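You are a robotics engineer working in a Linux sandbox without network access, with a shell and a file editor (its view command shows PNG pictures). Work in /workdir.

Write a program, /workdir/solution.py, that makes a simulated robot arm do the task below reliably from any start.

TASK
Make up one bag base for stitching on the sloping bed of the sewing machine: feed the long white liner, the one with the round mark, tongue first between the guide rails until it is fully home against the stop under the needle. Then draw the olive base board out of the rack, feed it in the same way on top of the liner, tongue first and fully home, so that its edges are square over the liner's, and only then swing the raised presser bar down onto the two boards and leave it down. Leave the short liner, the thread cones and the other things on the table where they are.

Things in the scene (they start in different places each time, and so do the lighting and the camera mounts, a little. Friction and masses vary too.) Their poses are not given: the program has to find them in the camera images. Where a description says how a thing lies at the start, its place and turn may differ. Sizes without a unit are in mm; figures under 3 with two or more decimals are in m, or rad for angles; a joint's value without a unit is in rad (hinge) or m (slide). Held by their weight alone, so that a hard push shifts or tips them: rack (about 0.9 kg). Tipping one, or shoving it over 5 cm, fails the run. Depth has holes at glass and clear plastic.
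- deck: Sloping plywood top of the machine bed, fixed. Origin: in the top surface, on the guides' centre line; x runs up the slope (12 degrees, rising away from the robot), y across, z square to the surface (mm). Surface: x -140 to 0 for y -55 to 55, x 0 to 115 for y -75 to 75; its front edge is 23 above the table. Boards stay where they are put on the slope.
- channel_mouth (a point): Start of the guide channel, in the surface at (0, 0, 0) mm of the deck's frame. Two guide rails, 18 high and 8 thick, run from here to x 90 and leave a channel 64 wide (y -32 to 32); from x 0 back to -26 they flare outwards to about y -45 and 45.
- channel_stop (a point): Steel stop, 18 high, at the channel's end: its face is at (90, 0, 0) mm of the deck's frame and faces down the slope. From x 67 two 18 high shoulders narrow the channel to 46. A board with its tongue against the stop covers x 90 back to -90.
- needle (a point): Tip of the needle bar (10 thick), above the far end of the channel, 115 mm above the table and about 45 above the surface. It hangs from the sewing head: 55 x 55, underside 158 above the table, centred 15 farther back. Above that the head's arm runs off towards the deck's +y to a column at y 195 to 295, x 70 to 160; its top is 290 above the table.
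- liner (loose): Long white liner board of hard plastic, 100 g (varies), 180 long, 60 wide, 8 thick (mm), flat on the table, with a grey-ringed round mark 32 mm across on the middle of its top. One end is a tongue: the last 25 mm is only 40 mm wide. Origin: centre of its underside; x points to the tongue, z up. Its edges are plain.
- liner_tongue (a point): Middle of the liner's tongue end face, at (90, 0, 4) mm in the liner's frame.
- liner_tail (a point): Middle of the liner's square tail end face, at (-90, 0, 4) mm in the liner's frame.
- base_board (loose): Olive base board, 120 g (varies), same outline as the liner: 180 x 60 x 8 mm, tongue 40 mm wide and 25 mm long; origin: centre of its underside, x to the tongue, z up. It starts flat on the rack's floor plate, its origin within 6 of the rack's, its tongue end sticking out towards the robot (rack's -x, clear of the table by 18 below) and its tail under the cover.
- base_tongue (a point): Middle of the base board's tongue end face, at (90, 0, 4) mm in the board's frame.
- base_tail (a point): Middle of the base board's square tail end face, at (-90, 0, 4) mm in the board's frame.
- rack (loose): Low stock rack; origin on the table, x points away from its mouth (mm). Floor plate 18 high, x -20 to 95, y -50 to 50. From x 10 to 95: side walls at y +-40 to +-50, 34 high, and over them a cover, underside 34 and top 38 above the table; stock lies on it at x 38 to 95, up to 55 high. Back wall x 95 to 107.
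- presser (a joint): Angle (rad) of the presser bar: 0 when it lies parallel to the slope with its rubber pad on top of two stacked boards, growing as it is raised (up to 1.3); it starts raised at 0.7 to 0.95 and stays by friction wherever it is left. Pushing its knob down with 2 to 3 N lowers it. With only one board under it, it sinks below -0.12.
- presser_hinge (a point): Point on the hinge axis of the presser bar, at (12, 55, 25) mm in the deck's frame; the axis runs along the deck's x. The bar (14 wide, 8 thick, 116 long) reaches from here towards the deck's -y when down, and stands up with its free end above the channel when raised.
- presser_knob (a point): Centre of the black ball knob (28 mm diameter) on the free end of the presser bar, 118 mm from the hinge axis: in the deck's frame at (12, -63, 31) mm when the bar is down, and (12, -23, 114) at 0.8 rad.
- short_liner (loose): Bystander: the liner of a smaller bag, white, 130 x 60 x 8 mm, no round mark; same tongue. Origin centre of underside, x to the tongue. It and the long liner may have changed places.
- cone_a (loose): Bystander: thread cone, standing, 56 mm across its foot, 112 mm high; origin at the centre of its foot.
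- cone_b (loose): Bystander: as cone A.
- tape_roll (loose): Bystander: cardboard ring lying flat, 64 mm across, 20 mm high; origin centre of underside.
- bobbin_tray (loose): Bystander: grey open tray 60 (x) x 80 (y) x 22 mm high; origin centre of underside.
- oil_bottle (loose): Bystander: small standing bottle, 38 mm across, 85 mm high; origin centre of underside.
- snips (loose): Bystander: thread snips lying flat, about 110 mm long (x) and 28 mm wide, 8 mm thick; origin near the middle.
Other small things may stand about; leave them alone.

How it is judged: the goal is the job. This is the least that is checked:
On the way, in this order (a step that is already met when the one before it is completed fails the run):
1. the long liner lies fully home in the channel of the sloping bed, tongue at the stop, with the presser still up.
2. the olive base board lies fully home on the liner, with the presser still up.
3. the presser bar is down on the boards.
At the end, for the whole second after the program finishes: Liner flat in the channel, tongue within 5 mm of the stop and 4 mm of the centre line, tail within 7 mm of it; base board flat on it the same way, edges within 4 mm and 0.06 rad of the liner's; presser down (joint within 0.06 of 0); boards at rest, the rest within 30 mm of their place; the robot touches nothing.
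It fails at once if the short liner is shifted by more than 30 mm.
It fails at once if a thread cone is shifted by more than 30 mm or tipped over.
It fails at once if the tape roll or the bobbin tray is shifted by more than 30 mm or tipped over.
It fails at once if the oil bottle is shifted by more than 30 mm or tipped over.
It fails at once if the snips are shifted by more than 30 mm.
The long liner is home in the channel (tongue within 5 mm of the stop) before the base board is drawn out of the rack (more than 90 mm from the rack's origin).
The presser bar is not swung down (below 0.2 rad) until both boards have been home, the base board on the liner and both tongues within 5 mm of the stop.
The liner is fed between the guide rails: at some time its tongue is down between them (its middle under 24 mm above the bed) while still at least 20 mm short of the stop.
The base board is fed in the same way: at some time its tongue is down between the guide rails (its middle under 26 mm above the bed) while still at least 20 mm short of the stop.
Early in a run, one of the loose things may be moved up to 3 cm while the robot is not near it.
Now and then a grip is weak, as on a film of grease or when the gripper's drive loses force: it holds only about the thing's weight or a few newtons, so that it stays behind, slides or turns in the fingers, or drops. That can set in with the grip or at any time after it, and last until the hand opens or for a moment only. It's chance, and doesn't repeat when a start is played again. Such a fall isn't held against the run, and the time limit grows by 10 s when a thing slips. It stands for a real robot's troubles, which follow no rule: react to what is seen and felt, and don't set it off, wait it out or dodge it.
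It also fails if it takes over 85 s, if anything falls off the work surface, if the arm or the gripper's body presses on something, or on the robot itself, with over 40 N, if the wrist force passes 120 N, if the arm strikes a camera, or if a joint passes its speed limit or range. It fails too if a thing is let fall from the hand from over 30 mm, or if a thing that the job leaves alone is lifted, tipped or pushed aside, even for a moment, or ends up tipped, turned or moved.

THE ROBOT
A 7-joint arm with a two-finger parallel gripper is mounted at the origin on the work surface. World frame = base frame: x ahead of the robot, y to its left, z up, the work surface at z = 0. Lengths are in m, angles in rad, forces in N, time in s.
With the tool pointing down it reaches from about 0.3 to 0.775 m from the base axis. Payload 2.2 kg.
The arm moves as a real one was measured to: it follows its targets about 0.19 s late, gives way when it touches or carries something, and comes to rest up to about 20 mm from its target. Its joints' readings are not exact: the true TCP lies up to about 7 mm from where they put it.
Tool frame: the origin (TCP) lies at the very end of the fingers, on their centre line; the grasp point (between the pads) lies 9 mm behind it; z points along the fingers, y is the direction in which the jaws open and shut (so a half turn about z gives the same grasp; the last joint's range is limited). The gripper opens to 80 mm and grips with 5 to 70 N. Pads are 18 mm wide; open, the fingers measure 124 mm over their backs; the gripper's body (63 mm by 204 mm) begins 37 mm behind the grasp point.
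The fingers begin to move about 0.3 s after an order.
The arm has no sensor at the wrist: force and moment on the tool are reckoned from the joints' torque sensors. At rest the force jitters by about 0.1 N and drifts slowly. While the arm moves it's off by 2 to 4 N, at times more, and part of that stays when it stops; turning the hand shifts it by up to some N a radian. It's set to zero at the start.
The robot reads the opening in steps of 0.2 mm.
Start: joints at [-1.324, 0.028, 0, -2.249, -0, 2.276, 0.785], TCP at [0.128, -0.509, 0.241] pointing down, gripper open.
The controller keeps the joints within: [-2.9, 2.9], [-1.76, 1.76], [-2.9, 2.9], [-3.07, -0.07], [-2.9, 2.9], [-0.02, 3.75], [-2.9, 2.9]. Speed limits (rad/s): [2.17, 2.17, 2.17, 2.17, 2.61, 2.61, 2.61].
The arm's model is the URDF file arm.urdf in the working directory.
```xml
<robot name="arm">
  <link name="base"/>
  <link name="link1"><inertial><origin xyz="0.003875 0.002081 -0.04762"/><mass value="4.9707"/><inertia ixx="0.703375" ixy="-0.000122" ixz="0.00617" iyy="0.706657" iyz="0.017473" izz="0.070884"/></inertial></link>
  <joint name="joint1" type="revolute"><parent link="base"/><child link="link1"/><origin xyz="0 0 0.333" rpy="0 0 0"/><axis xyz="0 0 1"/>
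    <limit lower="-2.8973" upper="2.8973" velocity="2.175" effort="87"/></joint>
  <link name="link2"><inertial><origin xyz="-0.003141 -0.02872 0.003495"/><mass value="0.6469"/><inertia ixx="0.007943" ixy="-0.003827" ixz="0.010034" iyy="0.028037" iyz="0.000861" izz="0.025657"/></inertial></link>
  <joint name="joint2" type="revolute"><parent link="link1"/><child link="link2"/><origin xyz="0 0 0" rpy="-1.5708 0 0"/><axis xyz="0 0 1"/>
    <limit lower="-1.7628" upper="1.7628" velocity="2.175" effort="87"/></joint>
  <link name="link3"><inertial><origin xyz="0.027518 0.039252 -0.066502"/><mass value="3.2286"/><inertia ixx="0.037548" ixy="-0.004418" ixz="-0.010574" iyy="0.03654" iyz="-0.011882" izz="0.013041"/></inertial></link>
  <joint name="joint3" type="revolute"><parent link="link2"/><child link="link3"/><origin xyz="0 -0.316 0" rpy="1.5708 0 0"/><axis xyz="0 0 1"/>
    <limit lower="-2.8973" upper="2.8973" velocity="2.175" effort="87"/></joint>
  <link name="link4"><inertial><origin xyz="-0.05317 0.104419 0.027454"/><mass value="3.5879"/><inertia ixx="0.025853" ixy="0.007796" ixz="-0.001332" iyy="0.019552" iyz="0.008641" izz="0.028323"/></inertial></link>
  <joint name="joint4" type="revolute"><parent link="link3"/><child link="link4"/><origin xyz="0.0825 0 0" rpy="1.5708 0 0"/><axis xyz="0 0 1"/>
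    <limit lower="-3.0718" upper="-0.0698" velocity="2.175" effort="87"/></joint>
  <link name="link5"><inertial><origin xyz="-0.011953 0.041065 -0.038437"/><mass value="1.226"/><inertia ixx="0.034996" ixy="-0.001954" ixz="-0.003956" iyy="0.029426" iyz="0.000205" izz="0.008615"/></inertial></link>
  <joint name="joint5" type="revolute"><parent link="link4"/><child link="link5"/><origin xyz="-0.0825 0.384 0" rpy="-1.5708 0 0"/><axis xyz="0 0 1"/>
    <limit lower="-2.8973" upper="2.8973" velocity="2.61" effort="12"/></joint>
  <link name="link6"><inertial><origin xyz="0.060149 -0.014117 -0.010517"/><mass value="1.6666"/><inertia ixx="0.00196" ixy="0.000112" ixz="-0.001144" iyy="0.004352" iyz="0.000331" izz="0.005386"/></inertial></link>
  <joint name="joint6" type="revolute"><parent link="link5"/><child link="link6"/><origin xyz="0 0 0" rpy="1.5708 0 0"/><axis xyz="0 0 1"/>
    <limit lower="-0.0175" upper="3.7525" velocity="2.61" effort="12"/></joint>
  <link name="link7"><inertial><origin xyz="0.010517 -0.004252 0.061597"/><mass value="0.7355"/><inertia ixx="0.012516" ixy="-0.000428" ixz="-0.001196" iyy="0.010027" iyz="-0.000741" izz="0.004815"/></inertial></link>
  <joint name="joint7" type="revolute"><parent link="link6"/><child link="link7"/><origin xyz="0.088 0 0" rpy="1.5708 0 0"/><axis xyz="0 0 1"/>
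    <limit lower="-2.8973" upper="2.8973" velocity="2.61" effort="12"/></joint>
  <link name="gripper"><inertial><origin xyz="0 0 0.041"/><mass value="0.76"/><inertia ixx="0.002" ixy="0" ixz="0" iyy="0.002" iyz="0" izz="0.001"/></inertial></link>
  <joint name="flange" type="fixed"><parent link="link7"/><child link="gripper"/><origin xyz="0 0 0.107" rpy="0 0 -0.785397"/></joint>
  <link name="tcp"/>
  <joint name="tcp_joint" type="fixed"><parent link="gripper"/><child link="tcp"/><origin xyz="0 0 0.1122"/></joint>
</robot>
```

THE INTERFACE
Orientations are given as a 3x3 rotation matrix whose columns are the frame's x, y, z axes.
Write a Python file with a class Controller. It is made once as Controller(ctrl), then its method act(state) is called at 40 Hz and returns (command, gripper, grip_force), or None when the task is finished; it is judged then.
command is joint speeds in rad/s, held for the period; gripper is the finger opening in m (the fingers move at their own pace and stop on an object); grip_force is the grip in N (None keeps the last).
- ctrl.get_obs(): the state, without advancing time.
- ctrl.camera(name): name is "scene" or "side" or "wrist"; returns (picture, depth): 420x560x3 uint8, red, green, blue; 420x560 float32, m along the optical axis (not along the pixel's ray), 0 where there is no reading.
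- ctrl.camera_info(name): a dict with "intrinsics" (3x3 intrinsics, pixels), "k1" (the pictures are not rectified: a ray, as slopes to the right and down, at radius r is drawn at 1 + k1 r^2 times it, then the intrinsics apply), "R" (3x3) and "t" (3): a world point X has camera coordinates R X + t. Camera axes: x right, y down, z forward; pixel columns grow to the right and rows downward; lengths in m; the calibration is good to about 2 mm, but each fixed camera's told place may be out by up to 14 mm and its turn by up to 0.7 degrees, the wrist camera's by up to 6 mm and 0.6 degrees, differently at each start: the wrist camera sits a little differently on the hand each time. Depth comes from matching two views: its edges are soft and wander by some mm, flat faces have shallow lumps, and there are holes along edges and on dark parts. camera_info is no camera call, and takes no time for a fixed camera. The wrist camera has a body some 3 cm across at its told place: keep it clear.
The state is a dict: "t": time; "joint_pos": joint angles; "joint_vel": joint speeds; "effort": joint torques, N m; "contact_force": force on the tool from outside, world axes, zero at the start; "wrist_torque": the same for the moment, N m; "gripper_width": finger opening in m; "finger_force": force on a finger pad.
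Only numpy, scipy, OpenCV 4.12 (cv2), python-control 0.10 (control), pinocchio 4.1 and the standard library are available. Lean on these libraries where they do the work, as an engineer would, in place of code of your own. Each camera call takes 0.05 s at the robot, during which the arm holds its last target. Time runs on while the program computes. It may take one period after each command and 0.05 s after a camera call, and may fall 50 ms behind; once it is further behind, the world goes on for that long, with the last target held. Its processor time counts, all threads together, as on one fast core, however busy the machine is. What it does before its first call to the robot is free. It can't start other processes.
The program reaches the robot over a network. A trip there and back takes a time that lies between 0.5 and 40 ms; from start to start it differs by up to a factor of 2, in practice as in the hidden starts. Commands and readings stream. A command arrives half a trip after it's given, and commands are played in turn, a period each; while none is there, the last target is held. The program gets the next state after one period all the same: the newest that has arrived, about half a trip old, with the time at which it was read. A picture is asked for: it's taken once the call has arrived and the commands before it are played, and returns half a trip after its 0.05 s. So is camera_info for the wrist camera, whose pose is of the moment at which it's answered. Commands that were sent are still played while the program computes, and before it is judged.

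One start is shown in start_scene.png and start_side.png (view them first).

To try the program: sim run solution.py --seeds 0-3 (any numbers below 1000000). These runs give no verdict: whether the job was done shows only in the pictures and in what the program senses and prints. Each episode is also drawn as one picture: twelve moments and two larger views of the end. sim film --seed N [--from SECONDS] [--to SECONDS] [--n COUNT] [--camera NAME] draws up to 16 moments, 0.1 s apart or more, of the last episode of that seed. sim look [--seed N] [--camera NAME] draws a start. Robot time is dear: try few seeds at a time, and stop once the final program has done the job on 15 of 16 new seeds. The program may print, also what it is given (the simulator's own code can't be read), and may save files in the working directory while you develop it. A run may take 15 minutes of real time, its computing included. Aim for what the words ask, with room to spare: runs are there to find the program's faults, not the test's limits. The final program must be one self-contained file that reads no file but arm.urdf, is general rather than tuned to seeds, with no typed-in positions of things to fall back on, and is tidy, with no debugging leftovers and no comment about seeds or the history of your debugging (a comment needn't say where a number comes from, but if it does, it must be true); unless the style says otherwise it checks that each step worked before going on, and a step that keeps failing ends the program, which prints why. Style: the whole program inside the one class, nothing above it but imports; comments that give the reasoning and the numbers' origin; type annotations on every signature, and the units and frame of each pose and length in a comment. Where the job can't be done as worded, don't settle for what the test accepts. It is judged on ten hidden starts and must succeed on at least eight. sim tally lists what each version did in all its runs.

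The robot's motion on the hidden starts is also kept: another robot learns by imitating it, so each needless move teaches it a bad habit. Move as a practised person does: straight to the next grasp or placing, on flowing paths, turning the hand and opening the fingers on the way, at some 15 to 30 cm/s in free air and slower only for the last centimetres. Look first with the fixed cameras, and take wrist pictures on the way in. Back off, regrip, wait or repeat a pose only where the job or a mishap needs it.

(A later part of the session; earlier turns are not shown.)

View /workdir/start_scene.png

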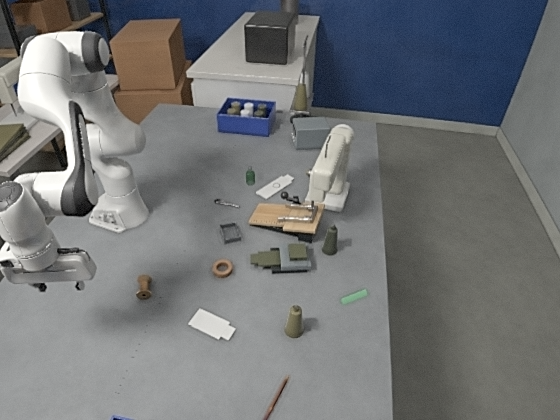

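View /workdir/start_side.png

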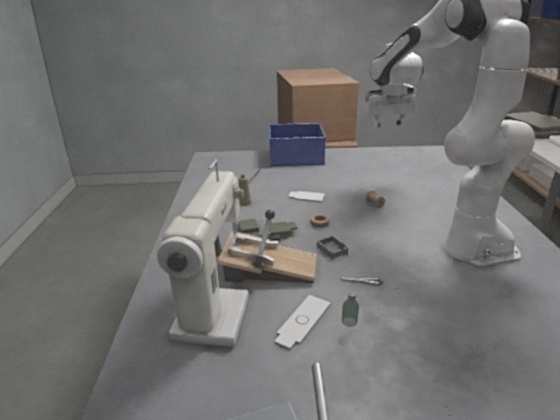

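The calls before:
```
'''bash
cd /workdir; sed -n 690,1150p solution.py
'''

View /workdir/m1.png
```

```text
        other = self.liner if board is self.base else self.base
        x, y, z = (np.linalg.inv(other.pose) @ pose)[:3, 3]
        if np.hypot(x, y) < 0.045 and abs(z) < 0.004:
            return False
        shape = self.board_shape
        inner, outer = self._relief(view, pose, self._stencil(shape, 0.005, 1))
        on = np.abs(inner) < 0.003
        if min(np.sum(on & (outer < -0.004) & (side * shape.normals[:, 1] > 0.5)) for side in (-1, 1)) < 6:
            return False
        # Unless rack or rails hide an end, more must show than the short liner's 130 mm.
        there = SimpleNamespace(pose=pose, level=board.level)
        return bool(np.ptp(shape.rim[on, 0]) > 0.145 or self._under_cover(there) or self._in_channel(there))

    # ------------------------------------------------------------------ obstacles

    def _cells(self, points: np.ndarray) -> tuple[np.ndarray, ...]:
        """Map indices under points (m, world)."""
        return tuple(np.clip(((points[..., axis] - self.MAP_CORNER[axis]) / self.CELL).astype(np.int32),
                             0, self.MAP_SHAPE[axis] - 1) for axis in (0, 1))

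    def _update_map(self, views: list[SimpleNamespace], ceiling: float) -> None:
        """Adds what fixed cameras see below `ceiling` m, except the hand, to the map of heights."""
        points = np.vstack([self._cloud(view)[self._smooth(view.depth, 0.025, 3)] for view in views])
        reach = np.linalg.norm(points[:, :2], axis=1)
        points = points[(points[:, 2] > self.table + 0.007) & (points[:, 2] < ceiling)
                        & (0.2 < reach) & (reach < 0.93)]
        local = self._apply(np.linalg.inv(self.hand), points)
        points = points[(np.linalg.norm(local[:, :2], axis=1) > 0.15) | (local[:, 2] < -0.005)]
        # The presser is too thin for depth to show all of it, so it is drawn in.
        bar = self.HINGE + np.linspace(0, 1, 30)[:, None] * (self._knob(self.presser) - self.HINGE)
        bar = (bar[:, None] + self._grid([-0.010, 0.0, 0.010], [-0.010, 0.0, 0.010], [0.014])).reshape(-1, 3)
        points = np.vstack([points, self._apply(self.deck, bar)])
        np.maximum.at(self.heights, self._cells(points), points[:, 2] - self.table)
        # Of the clear oil bottle only the cap shows: a small, high island. Draw in its 38 mm body.
        _, _, stats, centres = cv2.connectedComponentsWithStats((self.heights > 0.060).astype(np.uint8))
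        for column, row in np.rint(centres[stats[:, cv2.CC_STAT_AREA] < 30]).astype(int):
            for radius, height in ((0.019, 0.070), (0.011, 0.085)):
                disc = cv2.circle(np.zeros_like(self.heights), (column, row), round(radius / self.CELL), height, -1)
                self.heights = np.maximum(self.heights, disc)
        self._grow_map()

    def _grow_map(self) -> None:
        """Three zones round the obstacles, as (world z in m that is inside it, cost of a point in it)."""
        self.zones = []
        for sideways, above, cost in ((0.010, 0.0, 10.0), (0.020, 0.010, 1.0), (0.035, 0.020, 0.15)):
            disc = cv2.getStructuringElement(cv2.MORPH_ELLIPSE, (2 * round(sideways / self.CELL) + 1,) * 2)
            self.zones.append((cv2.dilate(self.heights, disc) + np.float32(self.table + above), cost))

    def _clear_map(self, pose: np.ndarray) -> None:
        """Takes a board at `pose` (world) off the map, if it lies on the table."""
        cells = self._cells(self._apply(pose, self._grid(np.arange(-0.105, 0.105, 0.003),
                                                         np.arange(-0.045, 0.045, 0.003), [0.0])))
        self.heights[cells] *= self.heights[cells] > 0.014
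        self._grow_map()

    def _crowding(self, coords: np.ndarray, points: np.ndarray) -> np.ndarray:
        """Cost of points (m, hand frame) being near obstacles, for hand coordinates (..., 6)."""
        flat = coords.reshape(-1, 6)
        turns = Rotation.from_euler("ZYX", flat[:, 3:]).as_matrix().astype(np.float32)
        world = points.astype(np.float32) @ turns.transpose(0, 2, 1) + flat[:, None, :3].astype(np.float32)
        cells = np.ravel_multi_index(self._cells(world), self.MAP_SHAPE)
        cost = sum(weight * np.clip((top.take(cells) - world[..., 2]) / 0.010, 0, 1).sum(axis=1)
                   for top, weight in self.zones)
        reach = np.linalg.norm(flat[:, :2], axis=1)
        return (cost + 1000 * np.abs(reach - np.clip(reach, 0.33, 0.77))).reshape(coords.shape[:-1])

    def _loaded_points(self, grip: np.ndarray) -> np.ndarray:
        """Points (m, hand frame) on the hand and under a board held at `grip` (board frame)."""
        underside = self._grid(np.linspace(-0.090, 0.090, 8), [-0.030, 0.0, 0.030], [0.0])
        return np.vstack([self.hand_points, self._apply(np.linalg.inv(grip), underside)])

    def _travel(self, goal: Callable[[], np.ndarray], points: np.ndarray) -> Steps:
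        """Crosses free air to a goal, on the shortest arc that keeps `points` (m, hand frame) clear.

        The arcs differ in how high they rise, how far they bow towards the robot, and whether the
        hand turns early or late.
        """
        start, end = self.lead.copy(), self._hand_coords(goal())
        self.goal_overturn = self._overturn(end)
        share = np.linspace(0, 1, 21)
        inwards = -(start + end)[:2] / np.linalg.norm((start + end)[:2])
        options = self._grid([0.0, 0.025, 0.05, 0.08, 0.12, 0.17], [0.0, 0.05, 0.11], [0.0, -0.7, 0.7])
        rise, bow, early = options.T[:, :, None]
        hump = share * (1 - share)
        paths = np.tile(start + share[:, None] * (end - start), (len(options), 1, 1))
        paths[..., :2] += (4 * bow * hump)[..., None] * inwards
        paths[..., 2] += rise * (4 * hump) ** 0.7
        paths[..., 3] += early * hump * (end - start)[3]
        # A heading that needs the elbow swung is kept only next to the end that asks for it.
        paths[..., 3] += self._overturn(paths) * np.clip(np.minimum(share, 1 - share) / 0.12, 0, 1)
        lengths = np.linalg.norm(np.diff(paths, axis=1) * [1, 1, 1, 0.05, 0, 0], axis=2).sum(axis=1)
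        path = paths[np.argmin(lengths + 0.05 * self._crowding(paths[:, 1:-1], points).sum(axis=1))]
        # Ease in and out over some 70 mm, since the moves before and after run other ways.
        run = np.cumsum([self._distance(step) for step in np.diff(path, axis=0)])
        speeds = np.minimum(self.MEDIUM + 2.2 * np.minimum(run, run[-1] - run), self.FAST)
        goals = [lambda pose=self._pose(*coords): pose for coords in path[1:-1]]
        yield from self._go(*zip([*goals, goal], speeds))

    # ------------------------------------------------------------------ handling a board

    def _grip_pose(self, spot: float) -> np.ndarray:
        """Hand pose (board frame) gripping the long edges at x = `spot` m.

        The camera is on the tail's side, since on the other it would strike the raised presser.
        """
        return self._pose(spot, 0.0, self.TIP_GAP, yaw=np.pi)

    def _choose_grip(self, board: SimpleNamespace) -> np.ndarray:
        """The hand pose (board frame) that gets the board farthest home and keeps clear of things."""
        spots = np.arange(-0.078, 0.023, 0.002)
        points = self.hand_points
        in_channel = self._in_channel(board)
        if in_channel:
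            points = points[points[:, 2] > 0.040]  # the map is too coarse for fingers near the rails
            along = self._on_deck(board)[0]
            spots = spots[(along + spots < self.HAND_LIMIT - 0.002) | (spots == spots[0])]
        elif self._under_cover(board) > 0:
            points = points[points[:, 2] > 0.040]
            # The cover starts at x = 10 mm; half a pad, the board's play and a margin make it -14.
            in_rack = self._apply(np.linalg.inv(self.rack) @ board.pose, self._grid(spots, [0.0], [0.0]))
            spots = spots[(in_rack[:, 0] < -0.0135) | (spots == spots[-1])]
        # One stroke takes the board home only from a grip behind HAND_LIMIT; short of that, the
        # nearer its middle, the less it pries at the pads.
        one_stroke = self.HAND_LIMIT - 0.001
        cost = np.where(spots < one_stroke, 60 * (one_stroke - spots), 6 + 150 * np.abs(spots) * (not in_channel) + 50 * (spots - one_stroke) * in_channel)
        coords = np.array([self._coords(board.pose @ self._grip_pose(spot)) for spot in spots])
        return self._grip_pose(spots[np.argmin(cost + self._crowding(coords, points))])

    def _on_deck(self, board: SimpleNamespace) -> np.ndarray:
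        """The board's coordinates in the deck frame: all zero but z when it is home."""
        return self._coords(np.linalg.inv(self.deck) @ board.pose)

    def _in_channel(self, board: SimpleNamespace) -> bool:
        """Whether the board lies on the deck with its tongue entered, so that it needs only feeding."""
        x, y, z, yaw, pitch, roll = self._on_deck(board)
        return bool(-0.105 < x < 0.010 and abs(y + self.HALF_LENGTH * yaw) < 0.010 and abs(yaw) < 0.15
                    and abs(z - board.level) < 0.005 and abs(pitch) < 0.12 and abs(roll) < 0.06)

    def _under_cover(self, board: SimpleNamespace) -> float:
        """How far (m) the board must be drawn before it can be lifted clear of the rack's cover."""
        x, y, z = self._apply(np.linalg.inv(self.rack) @ board.pose, np.array([-self.HALF_LENGTH, 0, 0]))
        return x + 0.018 if -0.018 < x < 0.12 and abs(y) < 0.04 and 0.012 < z < 0.032 else 0.0

    def _gripping(self) -> bool:
        return abs(self.state["gripper_width"] - self.WIDTH) < 0.005

    def _firm(self) -> bool:
        return self.state["finger_force"] > self.SQUEEZE / 2

    def _refit(self, view: SimpleNamespace, board: SimpleNamespace) -> None:
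        """Corrects the pose of a board that lies near where it is thought to."""
        pose = self._fit_board(view, board.pose)
        if pose is None:
            raise self.Mishap(f"the {board.name} is not where it should be")
        board.pose = pose

    def _reach(self, board: SimpleNamespace) -> Steps:
        """Brings the open hand over a board and down to just above it, looking on the way."""
        def above(height: float) -> Callable[[], np.ndarray]:
            return lambda: self._pose(z=height) @ board.pose @ self.grip

        self.opening = self.OPEN
        self._clear_map(board.pose)
        self.grip = self._choose_grip(board)
        # A board in the hand hides the deck until late, so see it now if the way leads past it.
        self.watch = self._watch_deck if board is self.liner else None
        yield from self._travel(above(0.115), self.hand_points)
        self.watch = None
        yield from self._go((above(0.045), self.MEDIUM))
        # The hand is now some 100 mm up. The board may have been moved by 30 mm since it was seen.
        yield from self._tick(glance=True)
        pose, score = self._match_board(self._picture("wrist"), board.pose, 0.040, 0.24)
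        if pose is None or score < 0.15:
            raise self.Mishap(f"the {board.name} is not where it was seen")
        if self._under_cover(board) > 0.1:  # the rack is wherever the board in it is
            self.rack = pose @ np.linalg.inv(board.pose) @ self.rack
        board.pose = pose
        self.grip = self._choose_grip(board)
        yield from self._go((above(0.035), self.MEDIUM), (above(0.022), self.MEDIUM))

    def _take(self, board: SimpleNamespace) -> Steps:
        """From close by, sets the fingers on the board's edges and grips."""
        def goal() -> np.ndarray:
            return board.pose @ self.grip

        yield from self._go((lambda: goal() @ self._pose(z=0.005), self.SLOW))
        yield from self._tick(glance=True)
        self._refit(self._picture("wrist"), board)
        yield from self._go((goal, self.SLOW))
        # The fingers take 0.3 s to start, and in that time the hand arrives.
        yield from self._wait(lambda: self._gap() < 0.004, 1.5)
        for last in (False, True):
            self.opening = 0.0
            if not self._in_channel(board):
                # While they shut, see whether a bystander (112 mm high at most) has been moved.
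                yield from self._wait(lambda: False, 0.25)
                self._update_map([self._picture("scene")], 0.13)
            yield from self._wait(lambda: self._gripping() and self._firm(), 0.9)
            if not self._gripping():
                raise self.Mishap(f"the fingers missed the {board.name}")
            if self._firm() or last:
                break
            print(f"At {self.state['t']:.1f} s the grip on the {board.name} is weak.")
            yield from self._release()
        self.held = board

    def _watch_load(self, view: SimpleNamespace) -> None:
        """Checks how the board sits in the hand: one that turns in the fingers is not felt."""
        self._watch_deck(view)
        pose = self._fit_face(view, view.hand @ np.linalg.inv(self.grip), self.board_shape)
        if pose is not None:
            placed = self._fit_rim(view, pose, self.board_shape, 0.014)  # in the rack no edge shows
            x, _, z, _, pitch, _ = self._coords(np.linalg.inv(pose if placed is None else placed) @ view.hand)
            if abs(pitch) < 0.08:  # the jaws themselves centre and square it
                self.grip = self._pose(x, 0.0, z, yaw=np.pi, pitch=pitch)
                return
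        raise self.Mishap(f"the {self.held.name} turned in the fingers")

    def _lift(self, board: SimpleNamespace) -> Steps:
        """Draws the gripped board out from under cover or presser, if need be, and lifts it."""
        start, grip = board.pose, self.grip

        def moved(draw: float, rise: float, nose_up: float) -> Callable[[], np.ndarray]:
            tail = self._pose(draw - self.HALF_LENGTH, 0.0, rise, pitch=-nose_up)
            return lambda: start @ tail @ self._pose(self.HALF_LENGTH) @ grip

        draw = self._under_cover(board)
        x, y, _ = self._apply(np.linalg.inv(self.deck) @ start, np.array([self.HALF_LENGTH, 0.0, 0.0]))
        if draw > 0:
            # There are 8 mm of play under the cover. Using half of them to raise the tongue takes it
            # over the tape roll (20 mm) and the tray (22 mm); the floor plate is only 18 mm high.
            yield from self._go((moved(0.0, 0.002, 0.03), self.SLOW / 2),
                                (moved(draw / 2, 0.002, 0.05), self.MEDIUM),
                                (moved(draw, 0.003, 0.07), self.MEDIUM))
        elif -0.030 < x < 0.120 and abs(y) < 0.075:
            yield from self._go((moved(0.0, 0.003, 0.0), self.SLOW), (moved(-0.030 - x, 0.005, 0.0), self.SLOW))
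        lifted = self._pose(z=0.040) @ self._pose(*self.lead)
        yield from self._go((lambda: lifted, self.MEDIUM))

    def _fed(self, board: SimpleNamespace, tongue: float, rise: float = 0.0,
             dip: float = 0.0) -> Callable[[], np.ndarray]:
        """Hand goal with the held board's tongue at deck x = `tongue` m, `rise` m above its feeding
        height and `dip` rad nose down."""
        return lambda: (self.deck @ self._pose(tongue, 0.0, board.level + self.HOVER + rise, pitch=dip)
                        @ self._pose(-self.HALF_LENGTH) @ self.grip)

    def _stroke_end(self) -> float:
        """Deck x (m) of the held board's tongue when the hand can take it no farther."""
        return self.HAND_LIMIT + self.HALF_LENGTH - self.grip[0, 3]

    def _carry(self, board: SimpleNamespace) -> Steps:
        """Carries the gripped board to the deck and enters its tongue between the flared rails."""
        self.watch = self._watch_load
        self.last_picture = self.state["t"]
        yield from self._lift(board)
        # It comes in nose down, which keeps the tail and the hand above things before the deck.
        yield from self._travel(self._fed(board, -0.050, 0.035, self.DIP), self._loaded_points(self.grip))
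        yield from self._go((self._fed(board, -0.022, 0.008, self.DIP), self.MEDIUM))
        # From here on a board that droops just comes to rest on the deck.
        self.watch = self._watch_deck
        entered = min(0.035, self._stroke_end() - 0.025)
        yield from self._go((self._fed(board, entered, 0.002, self.DIP), self.SLOW))

    def _feed(self, board: SimpleNamespace) -> Steps:
        """Slides the gripped board up the channel: to the stop, or as far as the hand may go."""
        self.watch = self._watch_deck
        end = self._stroke_end()
        if end < self.HALF_LENGTH - 0.002:
            goal = self._fed(board, end, -self.HOVER)
            yield from self._go((goal, self.SLOW))
            self.watch = None
            yield from self._wait(lambda: self._gap() < 0.006, 1.0)
        else:
            # The arm gives way, so aiming 3 mm past the stop seats the tongue with a few newtons.
            yield from self._go((self._fed(board, self.HALF_LENGTH - 0.012), 1.5 * self.SLOW),
                                (self._fed(board, self.HALF_LENGTH + 0.003, -self.HOVER / 2), self.SLOW))
            self.watch = None
            yield from self._wait(lambda: self._gap() < 0.006, 1.0)
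        yield from self._release()
        view = self._picture("wrist")
        self._watch_deck(view)
        board.pose = self.deck @ self._pose(min(end, self.HALF_LENGTH) - self.HALF_LENGTH, 0.0, board.level)
        self._refit(view, board)

    def _release(self) -> Steps:
        self.held = None
        self.opening = self.OPEN
        yield from self._wait(lambda: self.state["gripper_width"] > self.WIDTH + 0.008, 1.5)

    def _set_down(self) -> Steps:
        """Lays a board that has turned in the fingers flat on the nearest free part of the table.

        Its longer end hangs down, so that end is put down first and the hand swings down about it.
        """
        grip = self._grip_pose(self.grip[0, 3])
        low_end = -np.copysign(self.HALF_LENGTH, grip[0, 3])  # board x
        arm = grip[0, 3] - low_end

        def hand_at(place: np.ndarray, angle: float) -> np.ndarray:
            return place @ self._pose(low_end + arm * np.cos(angle), 0.0,
                                      self.TIP_GAP + 0.001 + abs(arm) * np.sin(angle), yaw=np.pi)

        steepest = 1.3
        angle = min(np.arcsin(np.clip((self.lead[2] - self.table) / abs(arm), 0.0, 1.0)), steepest)
        below = (self._pose(*self.lead[:2], self.table, self.lead[3] + np.pi)
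                 @ self._pose(-low_end - arm * np.cos(angle)))
        shifts = self._grid(*[np.arange(-0.24, 0.241, 0.015)] * 2, [0.0])
        coords = self._coords(hand_at(below, 0.0)) + np.c_[shifts, 0 * shifts]
        cost = self._crowding(coords, self._loaded_points(grip)) + 100 * np.linalg.norm(shifts, axis=1)
        shift = shifts[np.argmin(cost)]
        place = self._pose(*shift) @ below
        if np.linalg.norm(shift) > 0.020:
            angle = steepest
            raised = self._pose(*self.lead[:2], self.table + abs(arm) + 0.030, self.lead[3])
            hanging = self._grid([-0.020, 0.020], [-0.030, 0.0, 0.030], [-abs(arm)])
            yield from self._go((lambda: raised, self.MEDIUM))
            yield from self._travel(lambda: self._pose(z=0.030) @ hand_at(place, steepest),
                                    np.vstack([self.hand_points, hanging]))
        yield from self._go(*((lambda at=at: hand_at(place, at), self.MEDIUM if at > 0.15 else self.SLOW)
                              for at in np.linspace(angle, 0.0, 12)))
        yield from self._wait(lambda: self._gap() < 0.004, 1.5)
        self.held.pose = place

    def _recover(self, board: SimpleNamespace) -> Steps:
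        """After a mishap: frees the hand, looks from above and finds the board again."""
        self.watch = None
        self._halt()
        x, y, z = self._apply(np.linalg.inv(self.deck), self.hand[:3, 3])
        over_deck = -0.150 < x < 0.0 and abs(y) < 0.050 and z < 0.030
        if self.held:
            board.pose = self.hand @ np.linalg.inv(self.grip)
            if self._gripping() and not over_deck and not self._under_cover(board):
                yield from self._set_down()
        yield from self._release()
        for height in (0.17, 0.27):
            start = self._pose(*self.lead)
            if self.lead[2] < 0.10:
                yield from self._go((lambda: start @ self._pose(z=0.040), self.MEDIUM))
            # The camera's picture is centred about on the fingertips. Stay short of the machine.
            over = self._pose(*board.pose[:2, 3], height + 0.02, self.lead[3])
            x, y, _ = self._apply(np.linalg.inv(self.deck), board.pose[:3, 3])
            over[:2, 3] -= self.deck[:2, 0] * max(x + 0.080, 0.0) * (-0.15 < y < 0.40)
            yield from self._travel(lambda: over, self.hand_points)
            yield from self._wait(lambda: self._gap() < 0.010, 1.5)
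            view = self._picture("wrist")
            self._watch_deck(view)
            pose = self._find_fallen(view, board)
            if pose is not None:
                board.pose = pose
                return
        raise self.Failure(f"the {board.name} cannot be found")

    def _is_home(self, board: SimpleNamespace) -> bool:
        """Whether the last wrist picture shows the board at the stop, centred and square on the liner.

        The limits are about 1 mm inside the job's. Sideways they apply to the tail and the middle:
        the rails hold the rest.
        """
        points = self._grid([-self.HALF_LENGTH, 0.0, self.HALF_LENGTH], [0.0], [0.0])
        tail, middle, tongue = self._apply(np.linalg.inv(self.deck) @ board.pose, points)
        board.sideways = np.array([tail[1], middle[1]])  # m, deck y
        on_bare_deck = self._behind_tail(self.wrist_view, board.pose @ self._pose(z=-board.level))
        return bool(self._in_channel(board) and tongue[0] > self.HALF_LENGTH - 0.003
                    and np.all(np.abs(board.sideways) < [0.005, 0.0035])
                    and np.all(np.abs(board.sideways - self.liner.sideways) < 0.003)
                    and np.mean(np.abs(on_bare_deck - self.THICKNESS) < 0.002) < 0.6)  # no liner peeps out

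    def _deliver(self, board: SimpleNamespace) -> Steps:
        """Gets a board fully home from wherever it lies, and leaves the open hand round it."""
        beside = False  # whether the open fingers are already on either side of it in the channel
        trouble = None
        for _ in range(self.TRIES):
            try:
                if trouble:
                    yield from self._recover(board)
                    trouble, beside = None, False
                if beside:
                    self.grip = self._choose_grip(board)
                    yield from self._go((lambda: board.pose @ self.grip @ self._pose(-0.012, 0.0, 0.008),
                                         self.MEDIUM))
                else:
                    yield from self._reach(board)
                yield from self._take(board)
                if not self._in_channel(board):
                    yield from self._carry(board)
                yield from self._feed(board)
                if self._is_home(board):
                    return
                beside = self._in_channel(board)
                if not beside:
                    raise self.Mishap(f"the {board.name} does not lie in the channel")
            except self.Mishap as mishap:
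                print(f"At {self.state['t']:.1f} s {mishap}.")
                trouble = mishap
        raise self.Failure(f"the {board.name} is not home after {self.TRIES} tries")

    # ------------------------------------------------------------------ the job

    def _by_deck(self, x: float, y: float, z: float) -> Callable[[], np.ndarray]:
        """Hand goal square to the deck at a point (m, deck frame), the camera away from the machine."""
        return lambda: self.deck @ self._pose(x, y, z, yaw=np.pi)

    def _lower_presser(self) -> Steps:
        """Pushes the knob round its arc with the shut fingertips until the bar bears on the boards."""
        def on_knob(angle: float, gap: float = 0.0) -> np.ndarray:
            """Fingertips' place (m, deck frame); the ball rolls across them, so it does not drag."""
            return self._knob(angle) + [0.0, self.KNOB_RADIUS * (angle - 0.45), self.KNOB_RADIUS + gap]

        for _ in range(2):
            _, y, z = on_knob(self.presser + 0.05)
            low = self._apply(np.linalg.inv(self.deck), self.lead[:3])
            if low[2] < 0.035:  # rise clear of the boards before the fingers shut
                yield from self._go((self._by_deck(low[0], low[1], 0.035), self.MEDIUM))
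            self.opening = 0.0
            yield from self._go((self._by_deck(-0.050, y, z + 0.005), 0.8 * self.FAST),
                                (self._by_deck(-0.020, y, z + 0.022), self.MEDIUM),
                                (self._by_deck(*on_knob(self.presser + 0.05, 0.012)), self.MEDIUM))
            yield from self._go((self._by_deck(*on_knob(self.presser)), self.SLOW),
                                *((self._by_deck(*on_knob(angle)), 0.7 * self.MEDIUM)
                                  for angle in np.linspace(self.presser, 0.08, 10)),
                                (self._by_deck(*on_knob(0.0, -0.007)), self.SLOW / 2))
            yield from self._wait(lambda: False, 0.45)
            # Had the fingertips missed the knob, nothing would have stopped them at its height.
            height = self._apply(np.linalg.inv(self.deck), self.hand[:3, 3])[2] - on_knob(0.0)[2]
            yield from self._go((self._by_deck(*on_knob(0.0, 0.045)), self.MEDIUM))
            yield from self._wait(lambda: self._gap() < 0.005, 1.0)
            seen = self._presser_angle([self._picture("scene")])
            if -0.0055 < height < 0.003 and (seen is None or seen < 0.25):
                return
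            self.presser = max(seen or self.presser, 0.1)
        raise self.Failure("the presser bar does not stay down on the boards")

    def _job(self) -> Steps:
        self.lenses = {name: self.ctrl.camera_info(name) for name in ("scene", "side", "wrist")}
        self.mount = np.linalg.inv(self.hand) @ self._camera_pose(self.lenses["wrist"])
        self._calibrate_wrist(self._picture("wrist"))
        self._survey([self._picture("scene"), self._picture("side")])
        self._read(self.ctrl.get_obs())
        self._start_tracking()
        yield from self._work()

    def _work(self) -> Steps:
        try:
            yield from self._deliver(self.liner)
            # Back out from the presser before the hand turns.
            yield from self._go((self._by_deck(-0.070, 0.0, 0.030), self.MEDIUM),
                                (self._by_deck(-0.115, 0.0, 0.070), self.FAST))
            yield from self._deliver(self.base)
            yield from self._lower_presser()
        except self.Mishap as mishap:
            raise self.Failure(str(mishap)) from mishap
```

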